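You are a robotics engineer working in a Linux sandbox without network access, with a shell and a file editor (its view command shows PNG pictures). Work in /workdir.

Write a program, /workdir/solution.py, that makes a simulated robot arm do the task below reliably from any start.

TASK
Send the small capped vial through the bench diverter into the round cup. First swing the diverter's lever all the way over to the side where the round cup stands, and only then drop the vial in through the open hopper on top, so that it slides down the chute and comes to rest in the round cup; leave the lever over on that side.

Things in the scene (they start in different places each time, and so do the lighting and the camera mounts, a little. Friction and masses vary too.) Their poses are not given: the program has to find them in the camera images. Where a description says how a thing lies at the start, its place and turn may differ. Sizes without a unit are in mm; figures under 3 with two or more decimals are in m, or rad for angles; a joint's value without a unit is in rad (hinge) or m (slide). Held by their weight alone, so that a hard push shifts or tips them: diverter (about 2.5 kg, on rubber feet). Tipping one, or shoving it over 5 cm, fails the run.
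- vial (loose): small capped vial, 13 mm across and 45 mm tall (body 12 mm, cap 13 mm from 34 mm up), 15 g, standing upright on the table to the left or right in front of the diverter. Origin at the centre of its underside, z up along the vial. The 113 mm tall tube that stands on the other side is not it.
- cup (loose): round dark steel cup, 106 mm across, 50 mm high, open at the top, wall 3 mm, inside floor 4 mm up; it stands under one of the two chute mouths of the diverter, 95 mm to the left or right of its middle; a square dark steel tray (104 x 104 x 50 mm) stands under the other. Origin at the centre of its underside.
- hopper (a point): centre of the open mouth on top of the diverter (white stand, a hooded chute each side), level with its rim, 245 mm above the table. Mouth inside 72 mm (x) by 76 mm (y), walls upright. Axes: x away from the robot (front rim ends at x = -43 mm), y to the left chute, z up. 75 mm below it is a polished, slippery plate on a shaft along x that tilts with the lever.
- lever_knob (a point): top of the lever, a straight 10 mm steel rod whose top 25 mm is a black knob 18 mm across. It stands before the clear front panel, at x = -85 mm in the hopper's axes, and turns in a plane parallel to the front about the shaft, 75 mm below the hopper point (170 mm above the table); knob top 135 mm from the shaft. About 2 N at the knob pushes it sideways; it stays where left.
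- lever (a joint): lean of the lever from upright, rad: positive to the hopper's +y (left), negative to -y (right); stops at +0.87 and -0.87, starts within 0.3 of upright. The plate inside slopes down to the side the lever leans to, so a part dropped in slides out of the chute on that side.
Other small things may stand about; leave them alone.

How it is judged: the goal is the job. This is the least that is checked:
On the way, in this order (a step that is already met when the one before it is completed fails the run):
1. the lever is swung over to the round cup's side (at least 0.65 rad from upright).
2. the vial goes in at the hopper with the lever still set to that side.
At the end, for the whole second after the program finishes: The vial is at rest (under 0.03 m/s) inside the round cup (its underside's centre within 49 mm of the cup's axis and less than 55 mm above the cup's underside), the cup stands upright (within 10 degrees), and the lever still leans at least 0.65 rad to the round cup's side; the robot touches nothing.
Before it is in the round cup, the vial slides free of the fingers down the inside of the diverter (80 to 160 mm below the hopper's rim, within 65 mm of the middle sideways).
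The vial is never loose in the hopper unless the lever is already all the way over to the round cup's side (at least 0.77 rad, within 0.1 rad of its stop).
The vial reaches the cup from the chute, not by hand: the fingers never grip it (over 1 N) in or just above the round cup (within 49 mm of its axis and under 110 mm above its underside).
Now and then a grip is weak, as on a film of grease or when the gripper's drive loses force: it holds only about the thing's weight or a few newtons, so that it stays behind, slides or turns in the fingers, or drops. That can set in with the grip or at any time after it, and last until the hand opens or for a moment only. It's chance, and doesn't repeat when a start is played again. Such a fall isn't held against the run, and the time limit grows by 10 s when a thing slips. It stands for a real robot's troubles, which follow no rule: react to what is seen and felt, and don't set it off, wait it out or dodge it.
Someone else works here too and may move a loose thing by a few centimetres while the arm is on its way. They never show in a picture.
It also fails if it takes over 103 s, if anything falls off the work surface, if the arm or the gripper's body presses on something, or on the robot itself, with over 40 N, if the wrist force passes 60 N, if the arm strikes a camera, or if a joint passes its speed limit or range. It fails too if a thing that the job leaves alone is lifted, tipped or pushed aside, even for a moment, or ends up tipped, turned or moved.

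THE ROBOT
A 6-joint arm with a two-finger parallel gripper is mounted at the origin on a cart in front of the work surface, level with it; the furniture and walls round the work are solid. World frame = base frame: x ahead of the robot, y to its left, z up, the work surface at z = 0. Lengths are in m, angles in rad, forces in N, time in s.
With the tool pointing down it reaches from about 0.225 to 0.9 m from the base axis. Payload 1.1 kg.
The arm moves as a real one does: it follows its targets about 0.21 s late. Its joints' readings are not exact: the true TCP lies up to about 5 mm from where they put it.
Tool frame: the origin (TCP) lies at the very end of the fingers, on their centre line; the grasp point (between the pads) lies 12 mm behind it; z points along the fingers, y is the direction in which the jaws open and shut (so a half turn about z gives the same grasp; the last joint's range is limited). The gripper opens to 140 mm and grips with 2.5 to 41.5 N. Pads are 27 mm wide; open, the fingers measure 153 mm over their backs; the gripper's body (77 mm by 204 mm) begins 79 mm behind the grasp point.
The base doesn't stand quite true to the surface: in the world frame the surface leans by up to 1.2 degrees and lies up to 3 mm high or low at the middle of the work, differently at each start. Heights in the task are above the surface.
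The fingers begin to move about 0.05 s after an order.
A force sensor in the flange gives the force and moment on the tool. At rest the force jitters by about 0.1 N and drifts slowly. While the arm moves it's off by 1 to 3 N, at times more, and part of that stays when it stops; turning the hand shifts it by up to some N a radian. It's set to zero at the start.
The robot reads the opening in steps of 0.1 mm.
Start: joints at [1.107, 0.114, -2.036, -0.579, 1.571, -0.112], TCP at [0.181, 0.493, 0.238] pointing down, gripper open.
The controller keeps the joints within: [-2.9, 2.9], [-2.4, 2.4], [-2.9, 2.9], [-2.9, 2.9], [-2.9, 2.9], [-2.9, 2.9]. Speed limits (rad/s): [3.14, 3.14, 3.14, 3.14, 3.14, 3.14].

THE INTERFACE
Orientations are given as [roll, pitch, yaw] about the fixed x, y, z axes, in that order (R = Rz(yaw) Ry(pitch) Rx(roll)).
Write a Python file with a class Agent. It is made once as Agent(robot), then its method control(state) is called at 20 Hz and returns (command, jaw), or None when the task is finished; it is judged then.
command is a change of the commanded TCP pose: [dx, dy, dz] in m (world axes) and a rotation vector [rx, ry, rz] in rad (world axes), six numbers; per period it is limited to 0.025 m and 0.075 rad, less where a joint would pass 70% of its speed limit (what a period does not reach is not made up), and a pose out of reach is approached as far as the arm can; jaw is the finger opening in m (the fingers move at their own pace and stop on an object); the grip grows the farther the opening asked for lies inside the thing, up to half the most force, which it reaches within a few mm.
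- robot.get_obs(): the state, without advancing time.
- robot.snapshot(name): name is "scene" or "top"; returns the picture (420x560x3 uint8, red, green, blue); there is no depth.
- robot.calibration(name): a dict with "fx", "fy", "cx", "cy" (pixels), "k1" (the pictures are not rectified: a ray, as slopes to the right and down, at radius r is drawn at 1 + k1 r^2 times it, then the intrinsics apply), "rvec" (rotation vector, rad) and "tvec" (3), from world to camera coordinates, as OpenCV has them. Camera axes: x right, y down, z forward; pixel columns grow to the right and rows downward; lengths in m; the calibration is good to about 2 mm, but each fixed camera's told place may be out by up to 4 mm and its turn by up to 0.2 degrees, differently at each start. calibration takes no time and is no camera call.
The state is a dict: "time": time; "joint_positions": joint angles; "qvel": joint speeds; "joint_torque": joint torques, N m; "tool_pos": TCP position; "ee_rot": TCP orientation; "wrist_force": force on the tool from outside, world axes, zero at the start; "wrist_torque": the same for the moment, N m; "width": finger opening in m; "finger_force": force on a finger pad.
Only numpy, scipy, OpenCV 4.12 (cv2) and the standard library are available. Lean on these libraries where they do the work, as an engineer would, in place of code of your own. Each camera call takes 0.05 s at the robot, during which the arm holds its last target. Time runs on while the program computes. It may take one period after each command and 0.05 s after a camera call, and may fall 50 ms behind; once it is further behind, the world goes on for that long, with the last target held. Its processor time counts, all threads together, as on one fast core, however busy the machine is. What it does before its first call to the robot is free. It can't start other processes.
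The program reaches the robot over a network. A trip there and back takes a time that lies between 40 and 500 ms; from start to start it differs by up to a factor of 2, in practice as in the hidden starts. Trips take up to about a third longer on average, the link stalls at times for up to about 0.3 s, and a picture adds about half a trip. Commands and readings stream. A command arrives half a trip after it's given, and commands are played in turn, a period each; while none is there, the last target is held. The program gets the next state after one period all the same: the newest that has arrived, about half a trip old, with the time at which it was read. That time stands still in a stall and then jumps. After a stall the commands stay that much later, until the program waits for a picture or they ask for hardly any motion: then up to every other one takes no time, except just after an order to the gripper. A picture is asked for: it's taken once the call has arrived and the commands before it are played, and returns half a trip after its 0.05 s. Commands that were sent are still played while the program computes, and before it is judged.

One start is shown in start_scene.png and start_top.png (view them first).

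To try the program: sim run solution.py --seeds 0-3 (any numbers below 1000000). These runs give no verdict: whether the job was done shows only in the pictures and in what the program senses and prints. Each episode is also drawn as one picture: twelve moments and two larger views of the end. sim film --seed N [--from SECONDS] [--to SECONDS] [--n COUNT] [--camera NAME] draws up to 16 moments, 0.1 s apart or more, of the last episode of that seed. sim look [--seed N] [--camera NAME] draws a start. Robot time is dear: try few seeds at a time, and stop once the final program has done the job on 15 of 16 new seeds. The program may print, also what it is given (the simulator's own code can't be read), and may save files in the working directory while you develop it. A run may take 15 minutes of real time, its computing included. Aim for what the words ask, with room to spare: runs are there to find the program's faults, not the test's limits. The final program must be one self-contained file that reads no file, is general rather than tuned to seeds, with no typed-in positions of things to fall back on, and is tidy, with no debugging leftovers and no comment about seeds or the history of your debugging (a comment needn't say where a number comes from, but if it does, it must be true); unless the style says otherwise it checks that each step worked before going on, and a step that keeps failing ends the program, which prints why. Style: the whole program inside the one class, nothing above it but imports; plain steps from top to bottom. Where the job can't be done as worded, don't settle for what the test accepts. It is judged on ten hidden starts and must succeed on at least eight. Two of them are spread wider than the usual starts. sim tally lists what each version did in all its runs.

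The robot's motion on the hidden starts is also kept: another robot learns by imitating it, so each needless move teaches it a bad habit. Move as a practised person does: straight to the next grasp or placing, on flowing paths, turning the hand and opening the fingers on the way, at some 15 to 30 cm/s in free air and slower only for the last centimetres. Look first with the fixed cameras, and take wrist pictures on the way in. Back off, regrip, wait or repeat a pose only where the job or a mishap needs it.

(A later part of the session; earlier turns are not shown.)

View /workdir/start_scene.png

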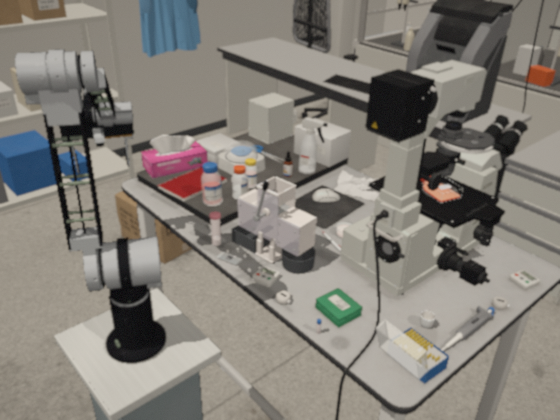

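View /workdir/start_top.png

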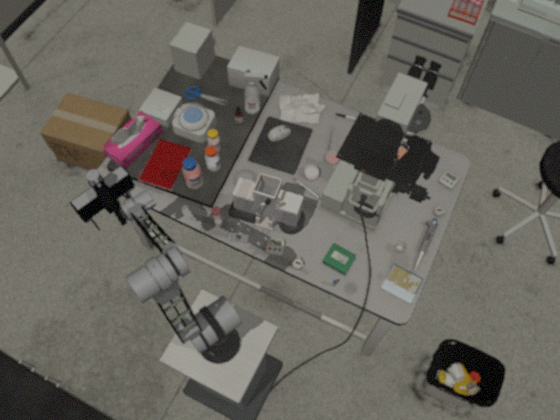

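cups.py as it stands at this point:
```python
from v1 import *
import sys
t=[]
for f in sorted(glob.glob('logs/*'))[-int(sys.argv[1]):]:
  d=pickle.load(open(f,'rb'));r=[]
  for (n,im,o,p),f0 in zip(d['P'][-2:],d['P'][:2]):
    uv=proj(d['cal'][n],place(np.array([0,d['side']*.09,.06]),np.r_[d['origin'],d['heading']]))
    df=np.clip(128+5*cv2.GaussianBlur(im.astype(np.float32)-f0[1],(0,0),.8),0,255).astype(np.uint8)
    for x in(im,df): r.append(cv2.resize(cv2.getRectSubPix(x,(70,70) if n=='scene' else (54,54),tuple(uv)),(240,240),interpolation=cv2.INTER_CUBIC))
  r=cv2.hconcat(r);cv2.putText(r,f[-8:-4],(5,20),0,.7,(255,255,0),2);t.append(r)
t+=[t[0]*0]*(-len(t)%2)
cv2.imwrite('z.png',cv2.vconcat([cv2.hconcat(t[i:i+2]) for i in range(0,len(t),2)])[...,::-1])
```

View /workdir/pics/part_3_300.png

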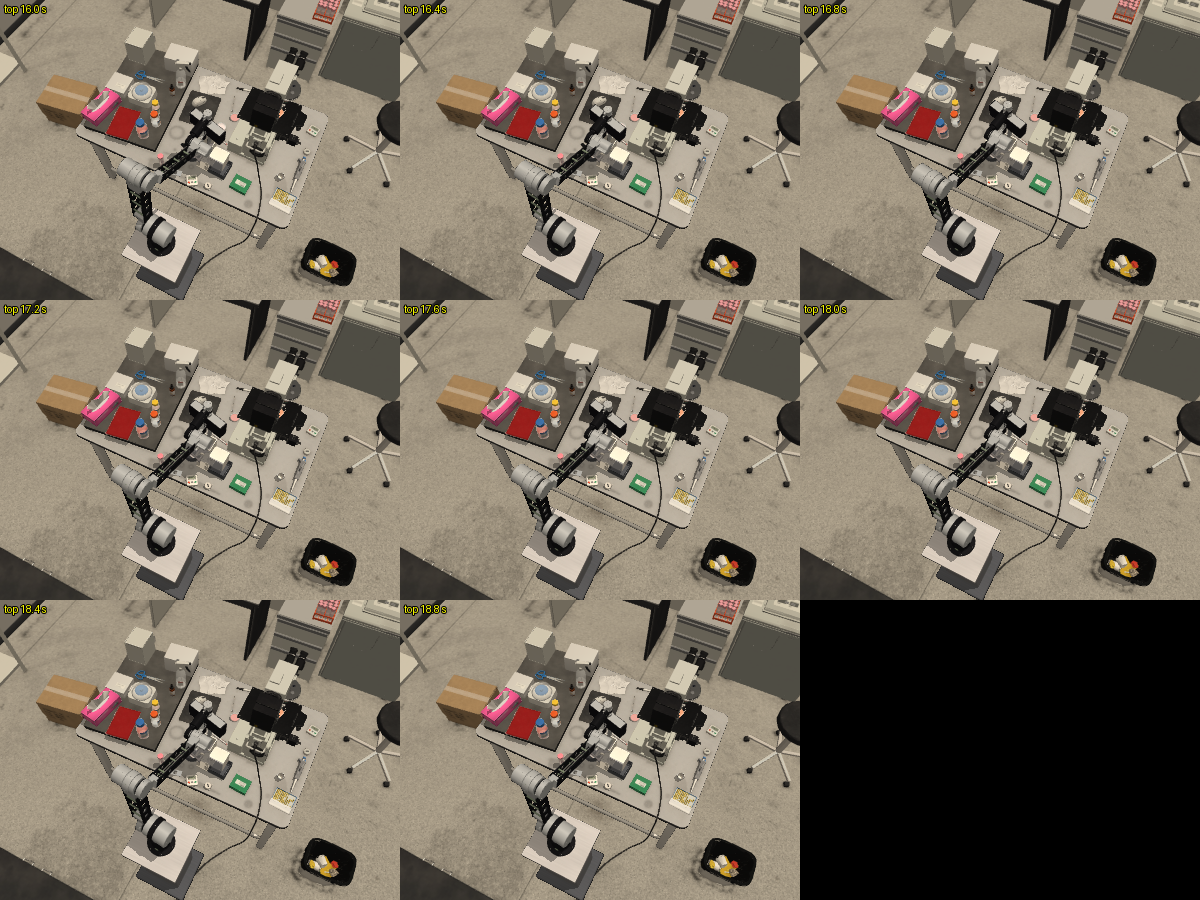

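```bash
cd /workdir && cat solution.py tail.py > dev.py && sim run dev.py --seeds 300,307,309,312,313 2>&1 | grep -v grasp | tail -70 && python3 cups.py 5
```

```text
seed 300: ran (23.11 s, 0.32 s of it while the program computed)
  peaks (forces smoothed over 0.04 s; joint_speed as a share of its limit): {'wrist_N': 14.67, 'joint_speed': 0.32}; upsets: ['vial was moved 15 mm at 9.3 s']
  printed:
    logs/r_1799221869595.pkl
    0.00 lever 0.23
    0.00 div [ 0.531 -0.012  0.   ] -0.08 side 1 lever 0.23 vial [ 0.376 -0.253  0.043] [-0.134 -0.253  0.043]
    6.81 stop at 0.891 1.14
    11.79 grip True 0.0125 20.8
    Done: the vial is in the round cup.
    16.67 end
    20.24 lever 0.87
seed 307: ran (22.31 s, 0.3 s of it while the program computed)
  peaks (forces smoothed over 0.04 s; joint_speed as a share of its limit): {'wrist_N': 12.38, 'joint_speed': 0.28}
  printed:
    logs/r_1799221869576.pkl
    0.00 lever -0.18
    0.00 div [0.51  0.085 0.   ] 0.11 side 1 lever -0.18 vial [ 0.459 -0.158  0.039] [-0.077 -0.237  0.039]
    6.57 stop at 0.837 1.76
    11.66 grip True 0.0128 13.6
    Done: the vial was let go in the hopper and is not on the bench; the cup's wall may hide it.
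    16.49 end
    19.90 lever 0.84
seed 309: ran (22.62 s, 0.23 s of it while the program computed)
  peaks (forces smoothed over 0.04 s; joint_speed as a share of its limit): {'wrist_N': 8.88, 'joint_speed': 0.27}
  printed:
    logs/r_1799221869665.pkl
    0.00 lever 0.03
    0.00 div [0.557 0.1   0.   ] 0.01 side 1 lever 0.03 vial [ 0.386 -0.287  0.035] [-0.177 -0.385  0.035]
    6.17 stop at 0.845 1.35
    11.43 grip True 0.0122 20.7
    Done: the vial was let go in the hopper and is not on the bench; the cup's wall may hide it.
    16.84 end
    20.10 lever 0.86
seed 312: ran (31.48 s, 0.27 s of it while the program computed)
  peaks (forces smoothed over 0.04 s; joint_speed as a share of its limit): {'wrist_N': 11.69, 'joint_speed': 0.29}; upsets: ['vial was moved 31 mm at 10.2 s']
  printed:
    logs/r_1799221869574.pkl
    0.00 lever 0.14
    0.00 div [0.566 0.043 0.   ] -0.14 side 1 lever 0.14 vial [ 0.406 -0.327  0.054] [-0.105 -0.388  0.054]
    6.98 stop at 0.912 1.44
    12.55 grip True 0.0124 20.8
    13.34 again [ 0.374 -0.324  0.198  0.3    0.   ]
    13.83 found [ 0.378 -0.323  0.048] None
    20.29 grip True 0.0124 20.8
    Done: the vial was let go in the hopper and is not on the bench; the cup's wall may hide it.
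    25.58 end
    28.87 lever 0.87
seed 313: ran (24.27 s, 0.32 s of it while the program computed)
  peaks (forces smoothed over 0.04 s; joint_speed as a share of its limit): {'wrist_N': 13.26, 'joint_speed': 0.28}; upsets: ['vial was moved 16 mm at 9.9 s']
  printed:
    logs/r_1799221889882.pkl
    0.00 lever -0.01
    0.00 div [0.526 0.112 0.   ] -0.03 side 1 lever -0.01 vial [ 0.387 -0.288  0.05 ] [-0.129 -0.404  0.05 ]
    7.27 stop at 0.913 2.03
    12.90 grip True 0.0121 20.7
    Done: the vial was let go in the hopper and is not on the bench; the cup's wall may hide it.
    18.23 end
    21.50 lever 0.87
seed 300 drawn, picture: /workdir/pics/film_105_300.png
seed 307 drawn, picture: /workdir/pics/film_105_307.png
seed 309 drawn, picture: /workdir/pics/film_105_309.png
seed 312 drawn, picture: /workdir/pics/film_105_312.png
seed 313 drawn, picture: /workdir/pics/film_105_313.png
5 run
```

View /workdir/z.png

```bash
cd /workdir && sim film --seed 312 --from 12.3 --to 15.3 --n 12 --camera scene; sim tally | tail -3; python3 -c "
import pickle,numpy as np
d=pickle.load(open('logs/r_1799221869574.pkl','rb'))
for st,p,j in d['L']:
  if 12.2<st['time']<14.2: print(round(st['time'],2),np.round(st['tool_pos'],3),round(st['width'],4),round(st['finger_force'],1),j)
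"
```

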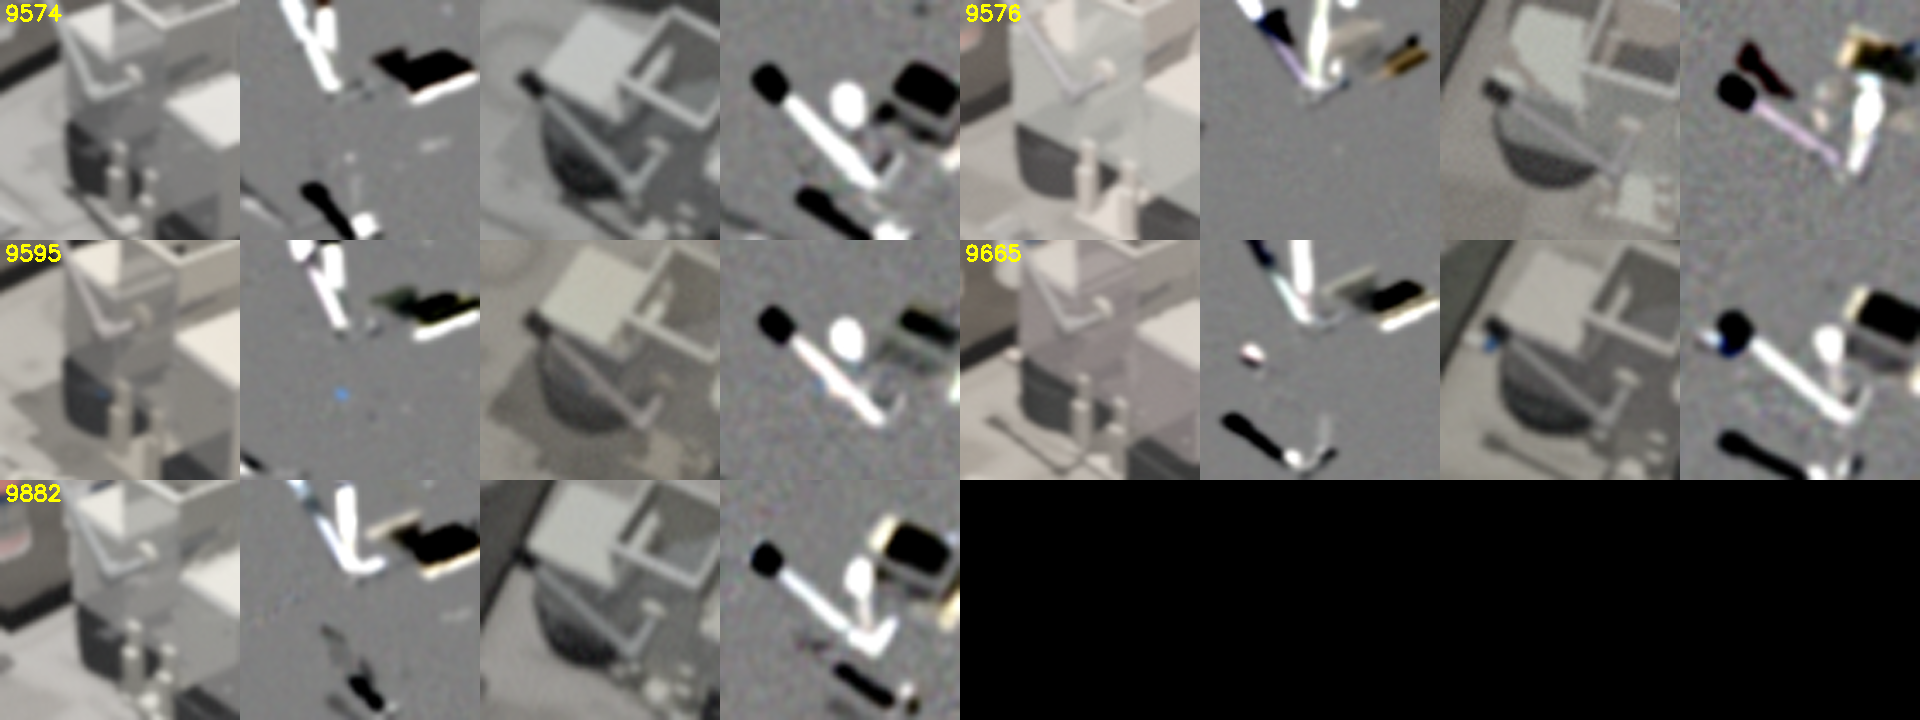

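```text
picture: /workdir/pics/part_4_312.png
version 16, dev.py: 1 runs, on seeds 207; peak wrist force 67 N, highest fall 0 mm, largest shift of a thing to be left alone 0 mm
version 17, solution.py as it stands: 17 runs, on seeds 207,300-315; peak wrist force 16 N, highest fall 148 mm, largest shift of a thing to be left alone 0 mm
version 18, dev.py: 6 runs, on seeds 300,305,307,309,312-313; peak wrist force 15 N, highest fall 113 mm, largest shift of a thing to be left alone 0 mm
12.21 [ 0.375 -0.324  0.047] 0.0469 0.0 0.0
12.26 [ 0.375 -0.324  0.043] 0.0469 0.0 0.0
12.31 [ 0.375 -0.324  0.039] 0.0469 0.0 0.0
12.38 [ 0.375 -0.324  0.036] 0.0435 0.0 0.0
12.43 [ 0.375 -0.324  0.035] 0.0351 0.0 0.0
12.5 [ 0.375 -0.324  0.034] 0.0199 0.0 0.0
12.55 [ 0.375 -0.324  0.034] 0.0124 20.8 0.0
12.6 [ 0.375 -0.324  0.034] 0.0124 20.8 0.0
12.62 [ 0.375 -0.325  0.034] 0.0124 20.8 0.0
12.68 [ 0.375 -0.325  0.034] 0.0124 20.8 0.0
12.72 [ 0.375 -0.325  0.034] 0.0124 20.7 0.0
12.8 [ 0.375 -0.324  0.034] 0.013 2.0 0.0
12.85 [ 0.375 -0.324  0.034] 0.0131 0.7 0.0
12.88 [ 0.375 -0.324  0.034] 0.0131 0.6 0.0
12.91 [ 0.375 -0.324  0.034] 0.0131 0.6 0.0
12.96 [ 0.375 -0.324  0.034] 0.0131 0.6 0.0
13.01 [ 0.375 -0.324  0.034] 0.0131 0.6 0.0
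13.09 [ 0.375 -0.324  0.035] 0.0131 0.6 0.0
13.14 [ 0.374 -0.324  0.037] 0.0131 0.6 0.0
13.19 [ 0.374 -0.323  0.04 ] 0.0131 0.6 0.0
13.24 [ 0.374 -0.323  0.045] 0.013 0.6 0.0
13.29 [ 0.374 -0.323  0.052] 0.0076 0.0 0.0
13.34 [ 0.374 -0.323  0.06 ] 0.0026 0.0 0.0
13.39 [ 0.374 -0.323  0.069] 0.0009 0.0 0.047
13.43 [ 0.374 -0.324  0.079] 0.0004 0.0 0.047
13.44 [ 0.374 -0.324  0.081] 0.0004 0.0 0.047
13.49 [ 0.375 -0.324  0.093] 0.0004 0.0 0.047
13.54 [ 0.375 -0.324  0.106] 0.0004 0.0 0.047
13.63 [ 0.375 -0.325  0.13 ] 0.0004 0.0 0.047
13.68 [ 0.375 -0.325  0.144] 0.0004 0.0 0.047
13.73 [ 0.375 -0.325  0.158] 0.0004 0.0 0.047
13.78 [ 0.375 -0.325  0.171] 0.0052 0.0 0.047
13.83 [ 0.375 -0.325  0.181] 0.014 0.0 0.047
```

```bash
cd /workdir && sim film --seed 309 --from 15.2 --to 16.7 --n 16 --camera scene; cat v1.py | head -40; python3 - <<'E'
from v1 import *
t=[]
for f in sorted(glob.glob('logs/*'))[-5:]:
  d=pickle.load(open(f,'rb'));r=[]
  print(f,[(p[0],round(p[2]['time'],1)) for p in d['P']])
  for (n,im,o,p),f0 in zip(d['P'][-2:],d['P'][:2]):
    uv=proj(d['cal'][n],place(np.array([0,d['side']*.09,.06]),np.r_[d['origin'],d['heading']]))
    df=np.clip(128+5*cv2.GaussianBlur(im.astype(np.float32)-f0[1],(0,0),.8),0,255).astype(np.uint8)
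    for x in(im,df): r.append(cv2.resize(cv2.getRectSubPix(x,(160,130) if n=='scene' else (128,104),tuple(uv)),(480,390),interpolation=cv2.INTER_CUBIC))
  r=cv2.hconcat(r);cv2.putText(r,f[-8:-4],(5,20),0,.7,(255,255,0),2);t.append(r)
cv2.imwrite('z.png',cv2.vconcat(t)[...,::-1])
E
```

View /workdir/z.png

View /workdir/pics/film_105_309.png

```bash
cd /workdir && sed -n 303,422p solution.py; ls pics | tail -60; ls logs | wc -l
```

```text
picture: /workdir/pics/part_5_309.png
from common import *
from scipy import ndimage as ni, optimize as op
import time
def seg(a,b,n,step=.006):
    a,b=np.array(a,float),np.array(b,float);k=max(2,int(np.linalg.norm(b-a)/step))
    t=(np.arange(k)+.5)/k
    return a+np.outer(.1+.8*t,b-a),np.tile(n,(k,1))
def rect(x0,x1,y0,y1,z,s=1,sides='fblr'):
    o={'f':((x0,y0,z),(x0,y1,z),(s,0,0)),'b':((x1,y0,z),(x1,y1,z),(-s,0,0)),'r':((x0,y0,z),(x1,y0,z),(0,s,0)),'l':((x0,y1,z),(x1,y1,z),(0,-s,0))}
    return [seg(*o[k]) for k in sides]
def model(hz=.165,hy=.128,hx=.043):
    S=rect(-.044,.044,-.046,.046,.245)+rect(-.035,.035,-.037,.037,.245,-1)+rect(-hx,hx,-hy,-.044,hz,sides='fbr')+rect(-hx,hx,.06,hy,hz,sides='fl')
    return np.vstack([s[0] for s in S]),np.vstack([s[1] for s in S]).astype(float)
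def place(P,p):
    c,s=np.cos(p[3]),np.sin(p[3]);return P@np.array([[c,s,0],[-s,c,0],[0,0,1]])+p[:3]
def gray(im): return np.log(im.astype(np.float32).mean(2)+10)
def samp(g,uv): return ni.map_coordinates(g,[uv[...,1],uv[...,0]],order=1,mode='nearest')
def score(V,M,p,e=.003):
    P,N=M;t=0
    for c,g in V:
        t+=np.tanh((samp(g,proj(c,place(P+e*N,p)))-samp(g,proj(c,place(P-e*N,p))))/.15).mean()
    return t/len(V)
def coarse(V,M):
    res=.004;x0,x1,y0,y1=.2,.9,-.4,.4
    xs=np.arange(x1,x0,-res); ys=np.arange(y1,y0,-res)
    P,N=M;G={}
    for z in np.unique(P[:,2]):
        gx=gy=0
        for c,g in V:
            o=ortho(c,g,z,x0,x1,y0,y1,res)
            a,b=np.gradient(o);m=np.hypot(a,b)+.05
            gx=gx-a/m;gy=gy-b/m
        G[z]=np.dstack([gx,gy]).astype(np.float32)
    best=[]
    for yaw in np.arange(-.6,.61,.05):
        Q=place(P,np.r_[0,0,0,yaw]);Nn=place(N,np.r_[0,0,0,yaw]);S=0
        for z in G:
            m=P[:,2]==z;T=np.zeros((81,81,2),np.float32)
            np.add.at(T,(40-np.round(Q[m,0]/res).astype(int),40-np.round(Q[m,1]/res).astype(int)),Nn[m,:2])
            S=S+cv2.matchTemplate(G[z],T,cv2.TM_CCORR)
logs/r_1799221869574.pkl [('scene', 0.4), ('top', 1.0), ('scene', 10.9), ('scene', 14.3), ('top', 14.9), ('scene', 19.0), ('scene', 26.0), ('scene', 29.5), ('top', 30.0)]
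logs/r_1799221869576.pkl [('scene', 0.4), ('top', 0.9), ('scene', 10.4), ('scene', 16.9), ('scene', 20.4), ('top', 20.9)]
logs/r_1799221869595.pkl [('scene', 0.4), ('top', 1.1), ('scene', 10.2), ('scene', 17.4), ('scene', 20.9), ('top', 21.6)]
logs/r_1799221869665.pkl [('scene', 0.3), ('top', 0.9), ('scene', 10.0), ('scene', 17.4), ('scene', 20.6), ('top', 21.2)]
logs/r_1799221889882.pkl [('scene', 0.5), ('top', 1.0), ('scene', 11.3), ('scene', 18.9), ('scene', 22.2), ('top', 22.8)]
```

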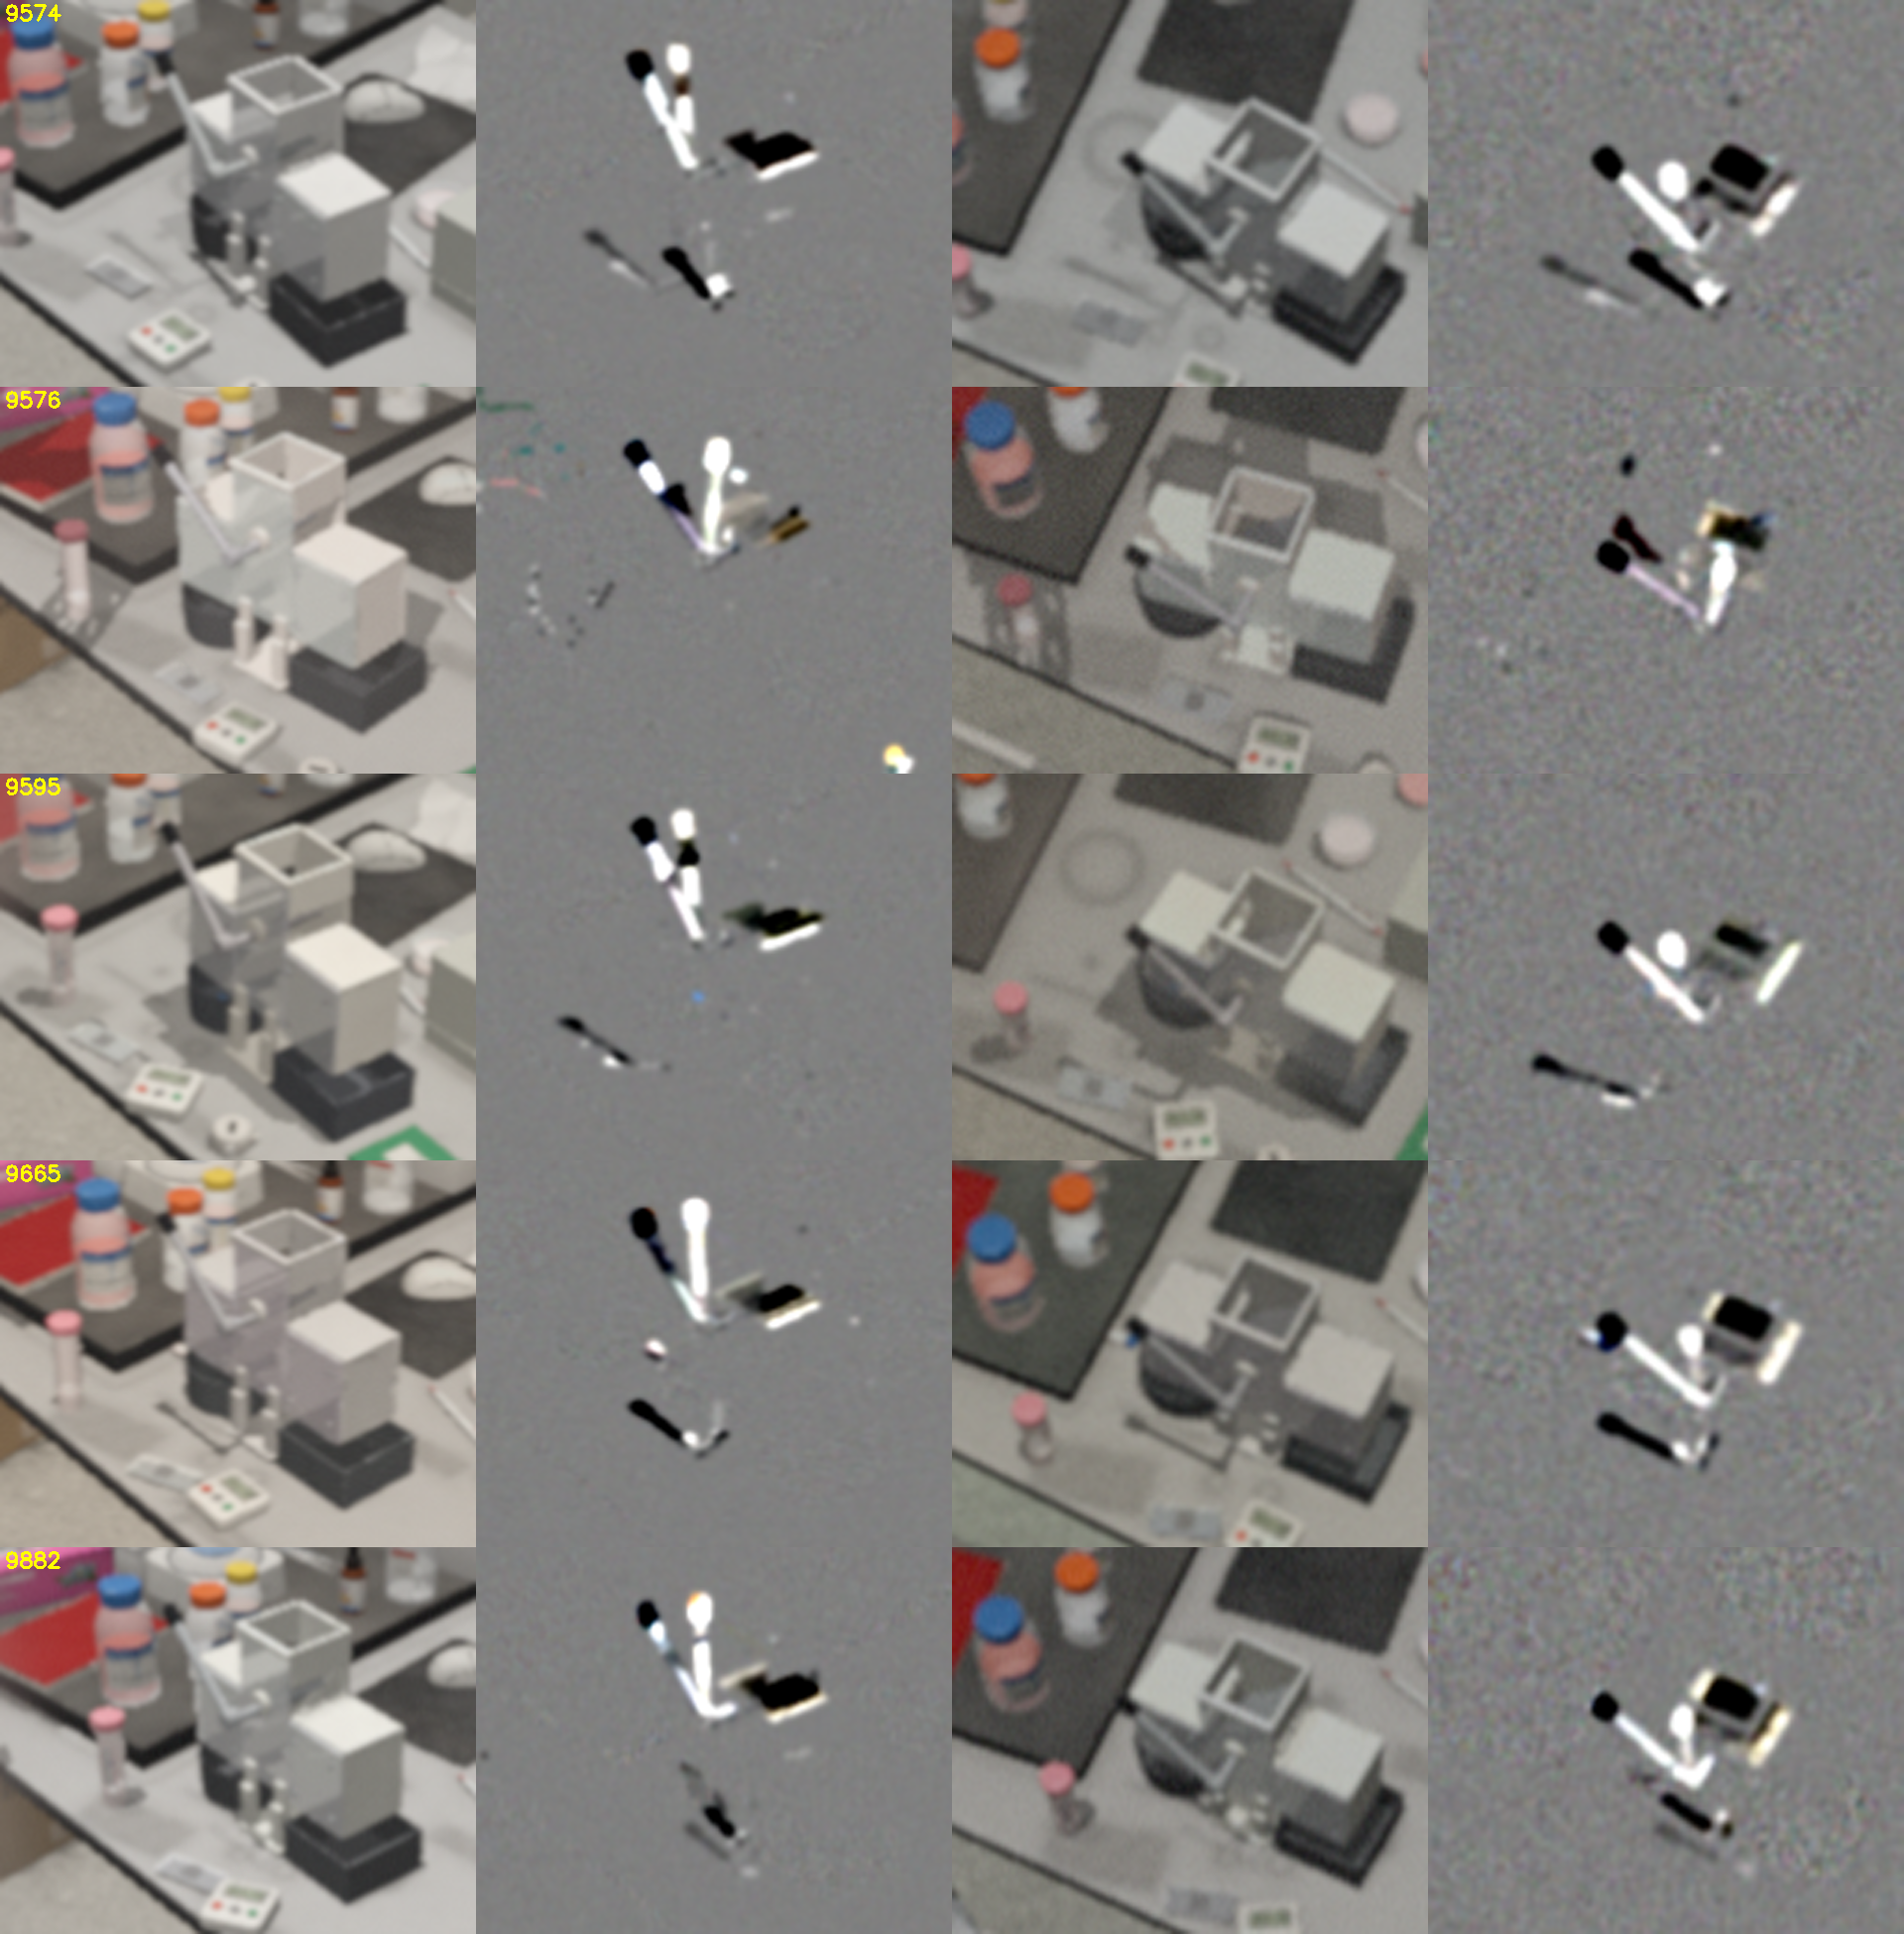

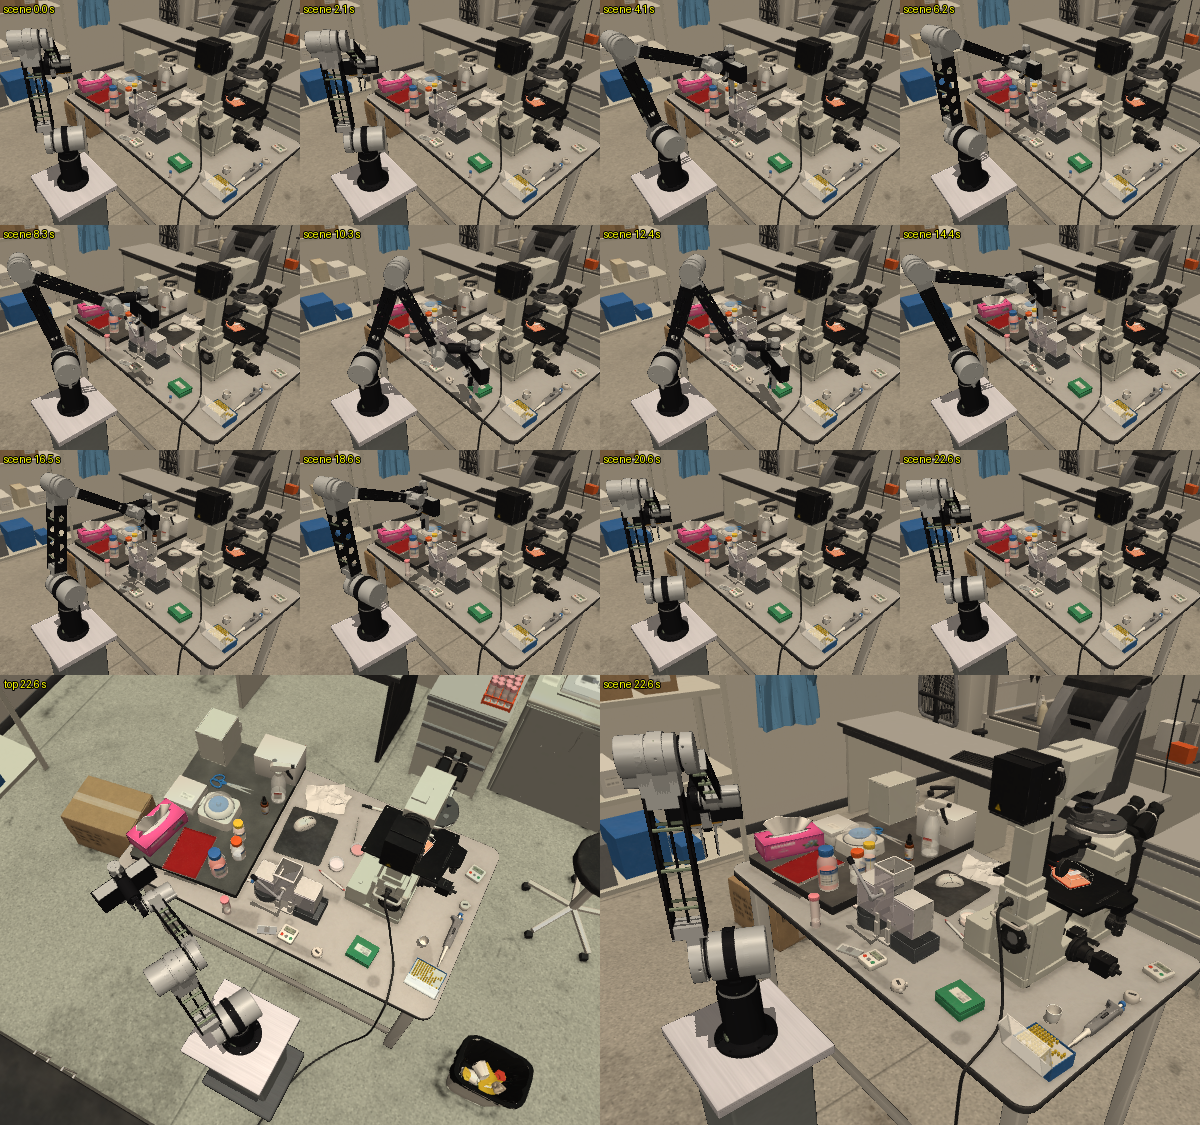

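```text
        return np.linalg.norm(self.to_local(point)[:2] - [0, self.side * self.CUP_Y]) < self.CUP_RADIUS + 0.005

    @staticmethod
    def on_bench(point, margin=0.0):
        """Whether a point is over the part of the bench that the job takes place on."""
        return 0.28 - margin < point[0] < 0.8 + margin and abs(point[1]) < 0.55 + margin

    def obstacles(self):
        """Points on the diverter, its lever and the bottles."""
        def block(x, y, top):
            return np.mgrid[-x:x:5j, -y:y:int(y / 0.008) * 1j, 0.02:top:int(top / 0.025) * 1j].reshape(3, -1).T

        rod = self.on_lever(self.LEVER_STOP, np.linspace(-0.01, 0.14, 12)) - [self.KNOB_RADIUS, 0, 0]
        points = [self.to_world(part) for part in (
            rod, block(self.HALF_DEPTH, 0.045, self.RIM_Z), block(self.HALF_DEPTH, self.HOOD_Y, self.HOOD_Z),
            block(self.CUP_RADIUS, self.CUP_Y + self.CUP_RADIUS, self.CUP_Z))]
        for cap, radius in self.bottles:
            turn, z = np.mgrid[0:2 * np.pi:17j, 0.02:cap[2] + 0.01:8j].reshape(2, -1)
            points.append(np.c_[cap[0] + radius * np.cos(turn), cap[1] + radius * np.sin(turn), z])
        return np.vstack(points)

    def grasp_options(self):
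        """(pose, width between the pads, cost) of the ways to take hold of the vial."""
        bearing = np.arctan2(self.cap[1], self.cap[0])
        if self.vial_axis is None:
            point = np.r_[self.cap[:2], (self.cap[2] + self.CAP_Z) / 2 - 0.003]
            for yaw, lean in itertools.product(np.linspace(-1.65, 1.65, 23), np.linspace(0, 0.6, 7)):
                pose = self.backed_off(np.r_[point, yaw, lean], -0.012)
                yield pose, 2 * self.VIAL_RADIUS, lean + 0.3 * abs(yaw - bearing / 2)
            return
        # A lying vial is taken across or by its ends, starting from a little above it.
        middle = self.cap + self.placed([0.017, 0, 0.009], 0.0, self.vial_axis)
        for quarter, skew, lean in itertools.product(range(-4, 5), (-0.2, 0, 0.2), (0, 0.15, 0.3, 0.45)):
            yaw, by_ends = self.vial_axis + quarter * np.pi / 2 + skew, quarter % 2
            if abs(yaw - bearing) < 1.7 and not (by_ends and skew):
                tip = middle + self.placed([0.02, 0, self.PAD_HALF_WIDTH], 0.0, yaw) * np.sin(lean)
                width = self.VIAL_LENGTH if by_ends else 2 * self.VIAL_RADIUS
                yield np.r_[tip, yaw, lean], width, lean + abs(skew) + 0.3 * by_ends + 0.05 * abs(yaw)

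    def fingers(self, width):
        """The box round the fingers when they are open for a thing of this width."""
        return [((0, 0, -0.06), (self.PAD_HALF_WIDTH, self.opening(width) / 2 + self.FINGER_THICKNESS, 0.06))]

    def room(self, pose, boxes, points, enough):
        """The clearance between the points and the hand's boxes, counted up to enough."""
        in_tool = (points - pose[:3]) @ self.rotation(pose).as_matrix()
        return min((np.abs(in_tool - centre) - half).max(axis=1).min(initial=enough) for centre, half in boxes)

    def plan_grasp(self, hovering=False):
        """(pose, width) of the plainest grasp that leaves the hand room, or None if there is none.

        A hand that already hovers over the vial must have room to turn into the grasp as well.
        """
        tall, low = (points[np.linalg.norm(points[:, :2] - self.cap[:2], axis=1) < reach]
                     for points, reach in ((self.obstacles(), 0.2), (self.clutter, 0.06)))
        ranked = []
        for pose, width, cost in self.grasp_options():
            if np.linalg.norm(self.backed_off(pose, 0.43)[:2]) < 0.28:  # the wrist would fold into the base
                continue
            room = self.room(pose, (*self.HAND_BOXES, *self.fingers(width)), tall, self.ROOM)
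            finger_room = self.room(pose, self.fingers(width), low, self.FINGER_ROOM)
            if hovering:
                cost = np.abs(pose[3:] - self.pose[3:]) @ [0.4, 1.5]
            if room > 0.004:
                ranked.append((cost - 30 * room - 80 * min(room, 0.012) - 90 * finger_room, pose, width))
        for _, pose, width in sorted(ranked, key=lambda option: option[0]):
            turning = np.linspace(self.pose, self.backed_off(pose, self.HOVER), 8)[1:] if hovering else []
            if all(self.room(step, self.HAND_BOXES, tall, self.ROOM) > 0.004 for step in turning):
                # Beside clutter, the pads may take the vial a little off their middle.
                steps = np.linspace(-0.006, 0.006, 5)
                slid = [pose + np.r_[self.placed([step, 0, 0], 0.0, pose[3]), 0, 0] for step in steps]
                rooms = [self.room(option, self.fingers(width), low, self.FINGER_ROOM) for option in slid]
                return slid[np.argmax(rooms - 0.5 * np.abs(steps))], width
        return None

    # ------------------------------------------------------------------ motion

    def command(self, pose):
        turn = (self.rotation(pose) * self.rotation(self.pose).inv()).as_rotvec()
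        step = np.r_[pose[:3] - self.pose[:3], turn]
        self.pose = pose
        return step, self.jaw

    def hold(self, seconds, until=None):
        for _ in range(round(seconds / self.PERIOD)):
            if until and until():
                return
            yield self.command(self.pose)

    def move(self, corners, speeds=SPEED, jaw=None, until=None):
        """Follows a rounded path along corners, no faster than each corner's speed.

        The jaw is set a third of the way along. Returns True if until() stopped the move.
        """
        speeds = np.broadcast_to(speeds, len(corners))
        polygon = np.c_[np.vstack([self.pose, *corners]), np.r_[speeds[0], speeds]]
        degree = min(2, len(corners))
        knots = np.r_[[0] * degree, np.linspace(0, 1, len(polygon) - degree + 1), [1] * degree]
        path = interpolate.BSpline(knots, polygon, degree)(np.linspace(0, 1, 300))
        path, limit = path[:, :5], path[:, 5] * (1 - 0.7 * path[:, 4])  # a leaning wrist's joints turn faster
        chords = np.diff(path, axis=0) * [1, 1, 1, 0.24, 0.4]
        lengths = np.linalg.norm(chords, axis=1) + 1e-9
        bend = np.linalg.norm(np.diff(chords / lengths[:, None], axis=0), axis=1) / lengths[1:]
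        square = np.minimum(limit ** 2, np.r_[0, self.ACCELERATION / (bend + 1e-9), 0])
        gain = 2 * self.ACCELERATION * np.r_[0, np.cumsum(lengths)]
        square = np.minimum(np.minimum.accumulate(square - gain) + gain,
                            np.minimum.accumulate((square + gain)[::-1])[::-1] - gain)
        speed = np.sqrt(np.maximum(square, 1e-8))
        times = np.r_[0, np.cumsum(2 * lengths / (speed[1:] + speed[:-1]))]
        ticks = np.linspace(0, times[-1], int(times[-1] / self.PERIOD) + 2)[1:]
        for tick, pose in zip(ticks, interpolate.interp1d(times, path, axis=0)(ticks)):
            if until and until():
                return True
            if jaw is not None and tick > times[-1] / 3:
                self.jaw = jaw
            yield self.command(pose)
        return False

    # ------------------------------------------------------------------ cameras

film_48_17.png
film_54_18.png
film_54_19.png
film_54_20.png
film_54_21.png
film_54_22.png
film_54_23.png
film_57_19.png
film_57_20.png
film_57_21.png
film_58_23.png
film_66_100.png
film_66_101.png
film_66_102.png
film_66_103.png
film_66_104.png
film_66_105.png
film_66_106.png
film_66_107.png
film_67_106.png
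film_68_100.png
film_69_106.png
film_70_100.png
film_71_5.png
film_72_16.png
film_73_106.png
film_81_200.png
film_81_201.png
film_81_202.png
film_81_203.png
film_81_204.png
film_81_205.png
film_81_206.png
film_81_207.png
film_82_207.png
film_83_207.png
film_91_300.png
film_91_301.png
film_91_302.png
film_91_303.png
film_91_304.png
film_91_305.png
film_91_306.png
film_91_307.png
film_99_308.png
film_99_309.png
film_99_310.png
film_99_311.png
film_99_312.png
film_99_313.png
film_99_314.png
film_99_315.png
look_1.png
look_2.png
part_0_0.png
part_1_3.png
part_2_106.png
part_3_300.png
part_4_312.png
part_5_309.png
44
```

```bash
cd /workdir && python3 - <<'E'
import cv2,glob,numpy as np
im=cv2.imread('pics/part_5_309.png');print(im.shape)
H,W=im.shape[:2]
t=[]
for s in range(300,316):
    f=sorted(glob.glob('pics/film_9?_%d.png'%s))[0]
    a=cv2.imread(f)
    c=[cv2.resize(a[830:950,210:350],(280,240),interpolation=cv2.INTER_CUBIC),cv2.resize(a[850:970,820:960],(280,240),interpolation=cv2.INTER_CUBIC)]
    c=cv2.hconcat(c);cv2.putText(c,str(s),(5,20),0,.7,(0,255,255),2);t.append(c)
t+=[t[0]*0]*2
cv2.imwrite('z.png',cv2.vconcat([cv2.hconcat(t[i:i+3]) for i in range(0,18,3)]))
E
```

View /workdir/z.png

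View /workdir/pics/part_5_309.png

```text
(900, 1200, 3)
```

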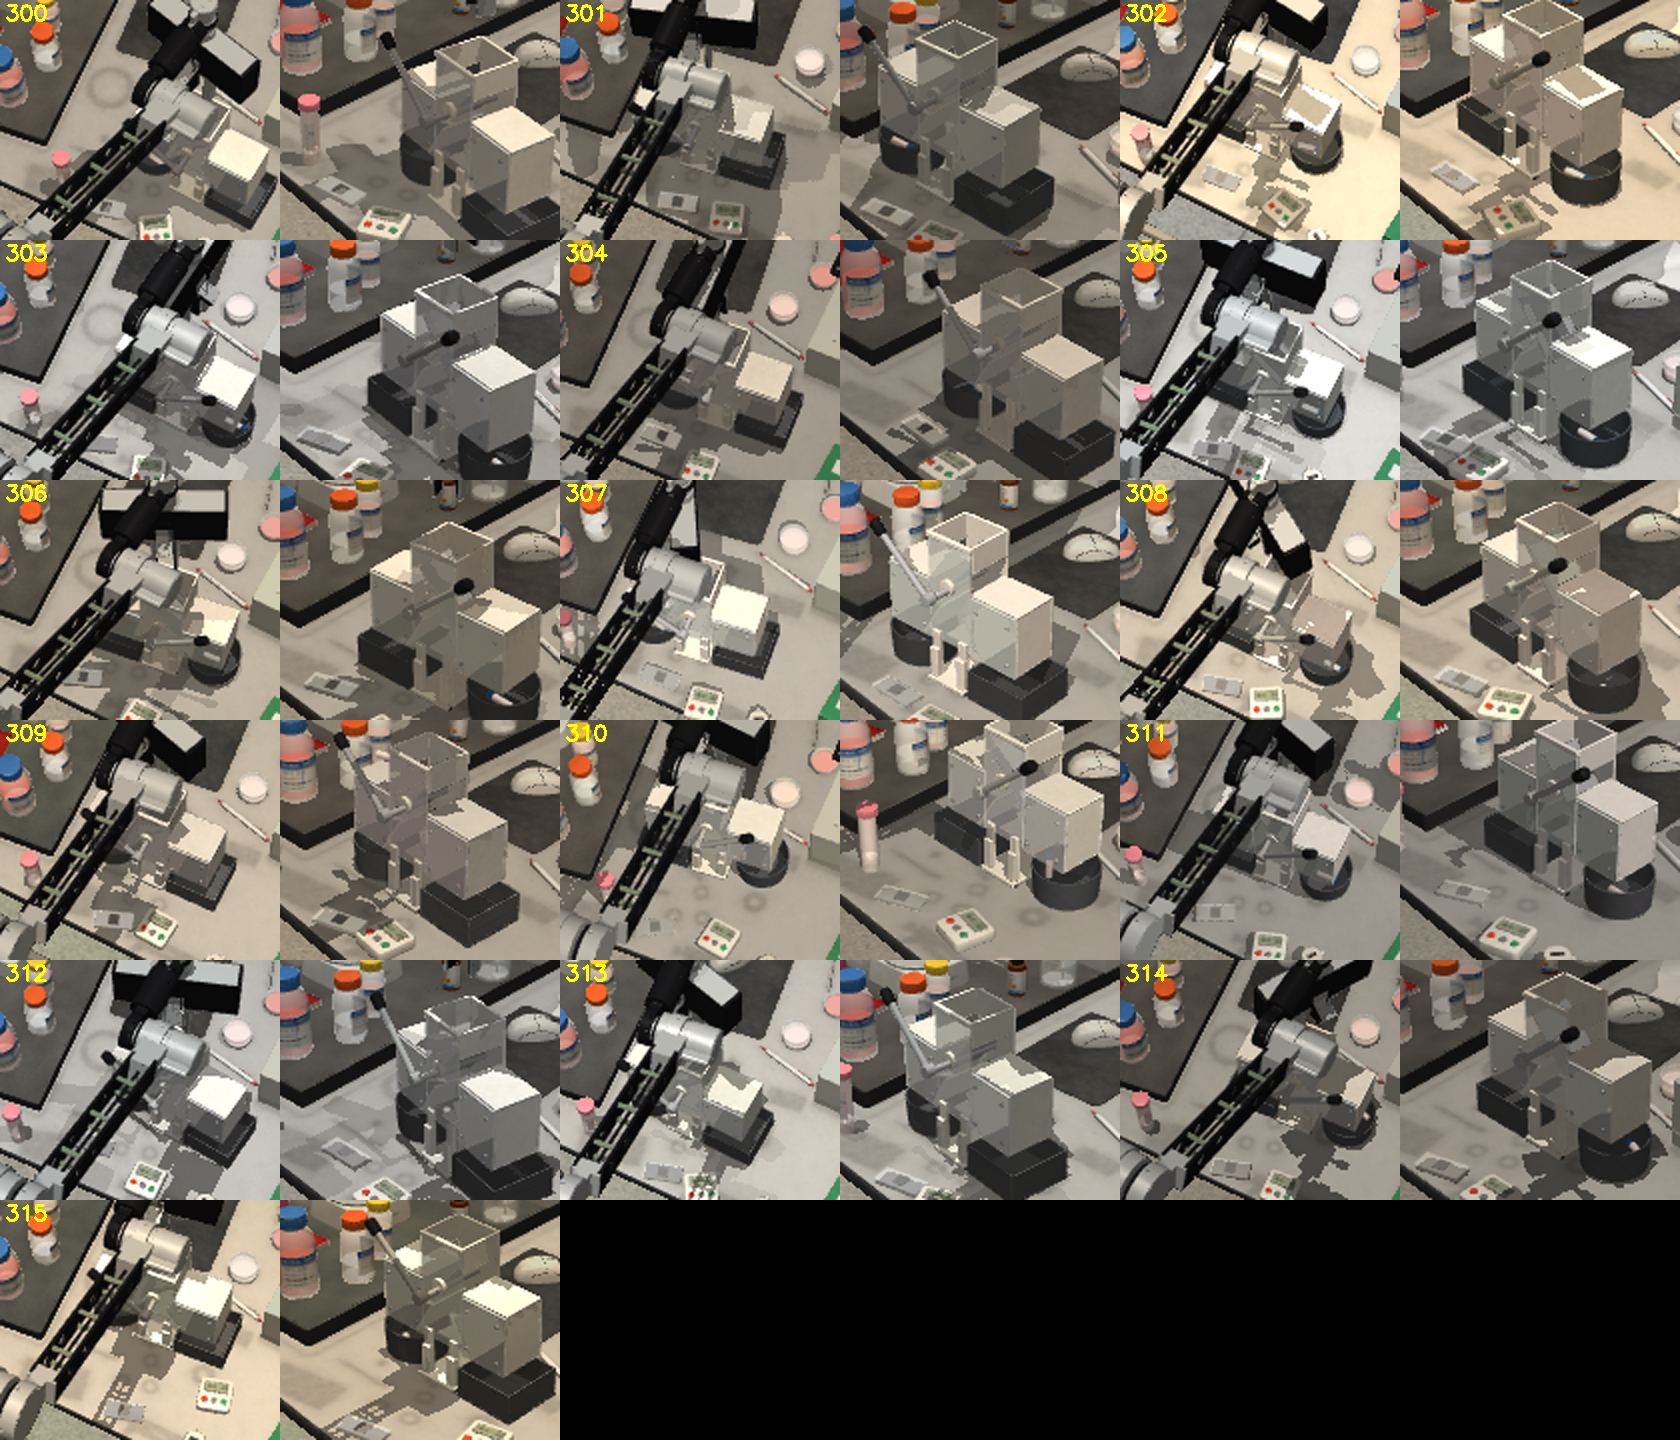

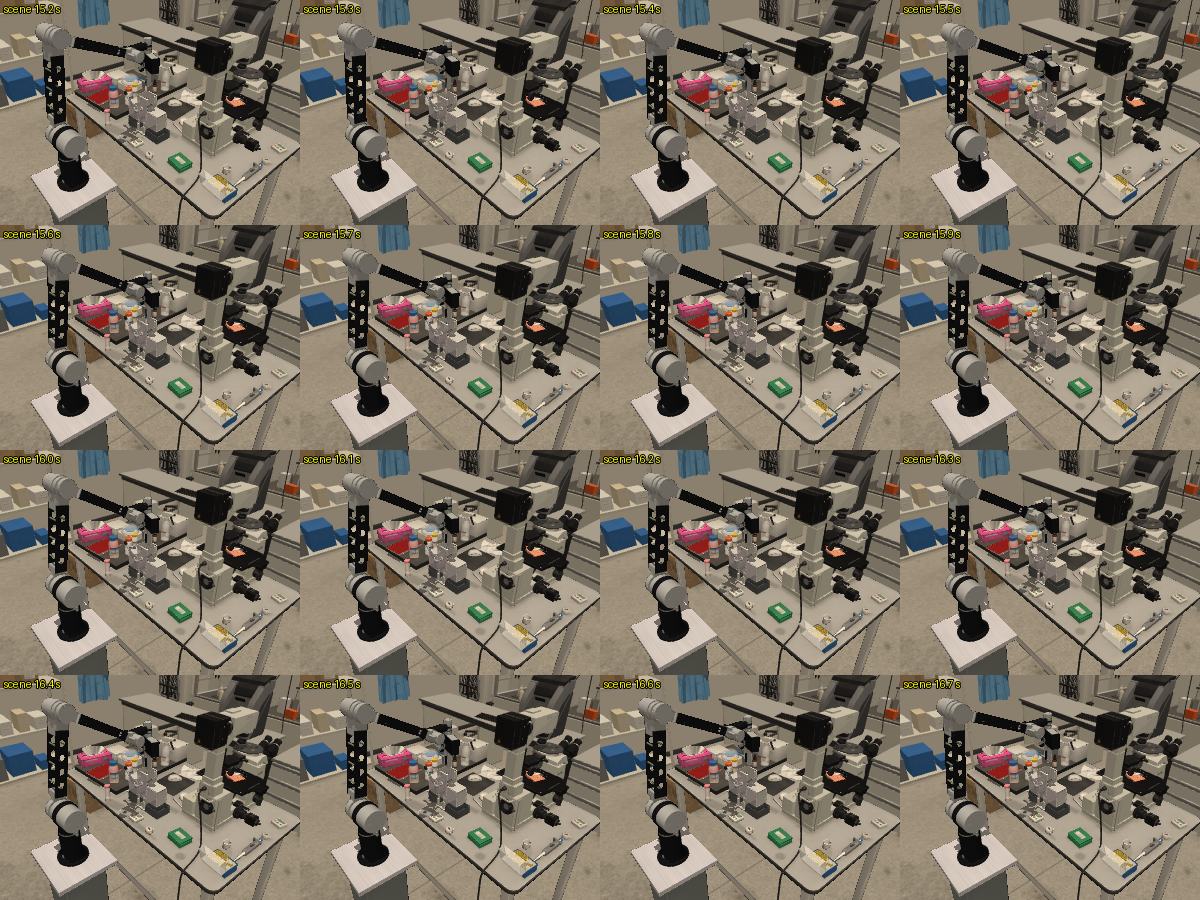

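```bash
cd /workdir && python3 -c "
import pickle,numpy as np
d=pickle.load(open('logs/r_1799221869665.pkl','rb'))
print(d['origin'],d['heading'])
for st,p,j in d['L']:
  if 15.3<st['time']<16.6: print(round(st['time'],2),np.round(st['tool_pos'],3),np.round(p,3),round(st['width'],4),round(st['finger_force'],1),j)
"; sim film --seed 309 --from 15.8 --to 16.1 --n 4 --camera scene; sim film --seed 309 --from 16.0 --to 16.0 --n 1 --camera scene; python3 -c "
import cv2,glob
for f in sorted(glob.glob('pics/part_*309*')): print(f,cv2.imread(f).shape)"
```

```text
[0.55745853 0.10003627 0.        ] 0.013111151492596573
15.35 [0.557 0.1   0.276] [ 0.557  0.1    0.242 -0.3    0.   ] 0.0122 20.7 0.02824
15.38 [0.557 0.1   0.271] [ 0.557  0.1    0.242 -0.3    0.   ] 0.0122 20.7 0.02824
15.43 [0.557 0.1   0.264] [ 0.557  0.1    0.242 -0.3    0.   ] 0.0122 20.7 0.02824
15.48 [0.557 0.1   0.258] [ 0.557  0.1    0.242 -0.3    0.   ] 0.0122 20.7 0.02824
15.56 [0.557 0.1   0.251] [ 0.557  0.1    0.242 -0.3    0.   ] 0.0122 20.7 0.02824
15.61 [0.557 0.1   0.248] [ 0.557  0.1    0.242 -0.3    0.   ] 0.0138 0.0 0.02824
15.68 [0.558 0.1   0.246] [ 0.557  0.1    0.242 -0.3    0.   ] 0.0232 0.0 0.02824
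15.72 [0.558 0.1   0.245] [ 0.557  0.1    0.243 -0.3    0.   ] 0.0265 0.0 0.02824
15.78 [0.558 0.1   0.245] [ 0.557  0.1    0.245 -0.3    0.   ] 0.0276 0.0 0.02824
15.82 [0.558 0.101 0.244] [ 0.557  0.1    0.249 -0.3    0.   ] 0.0281 0.0 0.02824
15.88 [0.558 0.101 0.244] [ 0.557  0.1    0.255 -0.3    0.   ] 0.0282 0.0 0.02824
15.93 [0.558 0.101 0.244] [ 0.557  0.1    0.263 -0.3    0.   ] 0.0282 0.0 0.02824
15.97 [0.558 0.101 0.243] [ 0.557  0.1    0.272 -0.3    0.   ] 0.0282 0.0 0.02824
16.02 [0.558 0.101 0.243] [ 0.557  0.1    0.282 -0.3    0.   ] 0.0282 0.0 0.02824
16.09 [0.558 0.101 0.243] [ 0.557  0.1    0.291 -0.3    0.   ] 0.0282 0.0 0.02824
16.14 [0.558 0.101 0.243] [ 0.557  0.1    0.299 -0.3    0.   ] 0.0282 0.0 0.02824
16.18 [0.558 0.101 0.243] [ 0.557  0.1    0.305 -0.3    0.   ] 0.0282 0.0 0.02824
16.2 [0.558 0.101 0.243] [ 0.557  0.1    0.309 -0.3    0.   ] 0.0282 0.0 0.02824
16.25 [0.558 0.101 0.243] [ 0.557  0.1    0.311 -0.3    0.   ] 0.0282 0.0 0.02824
16.3 [0.557 0.101 0.243] [ 0.557  0.1    0.312 -0.3    0.   ] 0.0282 0.0 0.02824
16.38 [0.557 0.101 0.247] [ 0.557  0.1    0.312 -0.3    0.   ] 0.0282 0.0 0.02824
16.43 [0.557 0.101 0.252] [ 0.557  0.1    0.312 -0.3    0.   ] 0.0282 0.0 0.02824
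16.46 [0.557 0.101 0.255] [ 0.557  0.1    0.312 -0.3    0.   ] 0.0282 0.0 0.02824
16.51 [0.557 0.101 0.263] [ 0.557  0.1    0.312 -0.3    0.   ] 0.0282 0.0 0.02824
16.52 [0.558 0.101 0.265] [ 0.557  0.1    0.312 -0.3    0.   ] 0.0282 0.0 0.02824
picture: /workdir/pics/part_6_309.png
picture: /workdir/pics/part_7_309.png
pics/part_5_309.png (900, 1200, 3)
pics/part_6_309.png (900, 1200, 3)
pics/part_7_309.png (450, 1200, 3)
```

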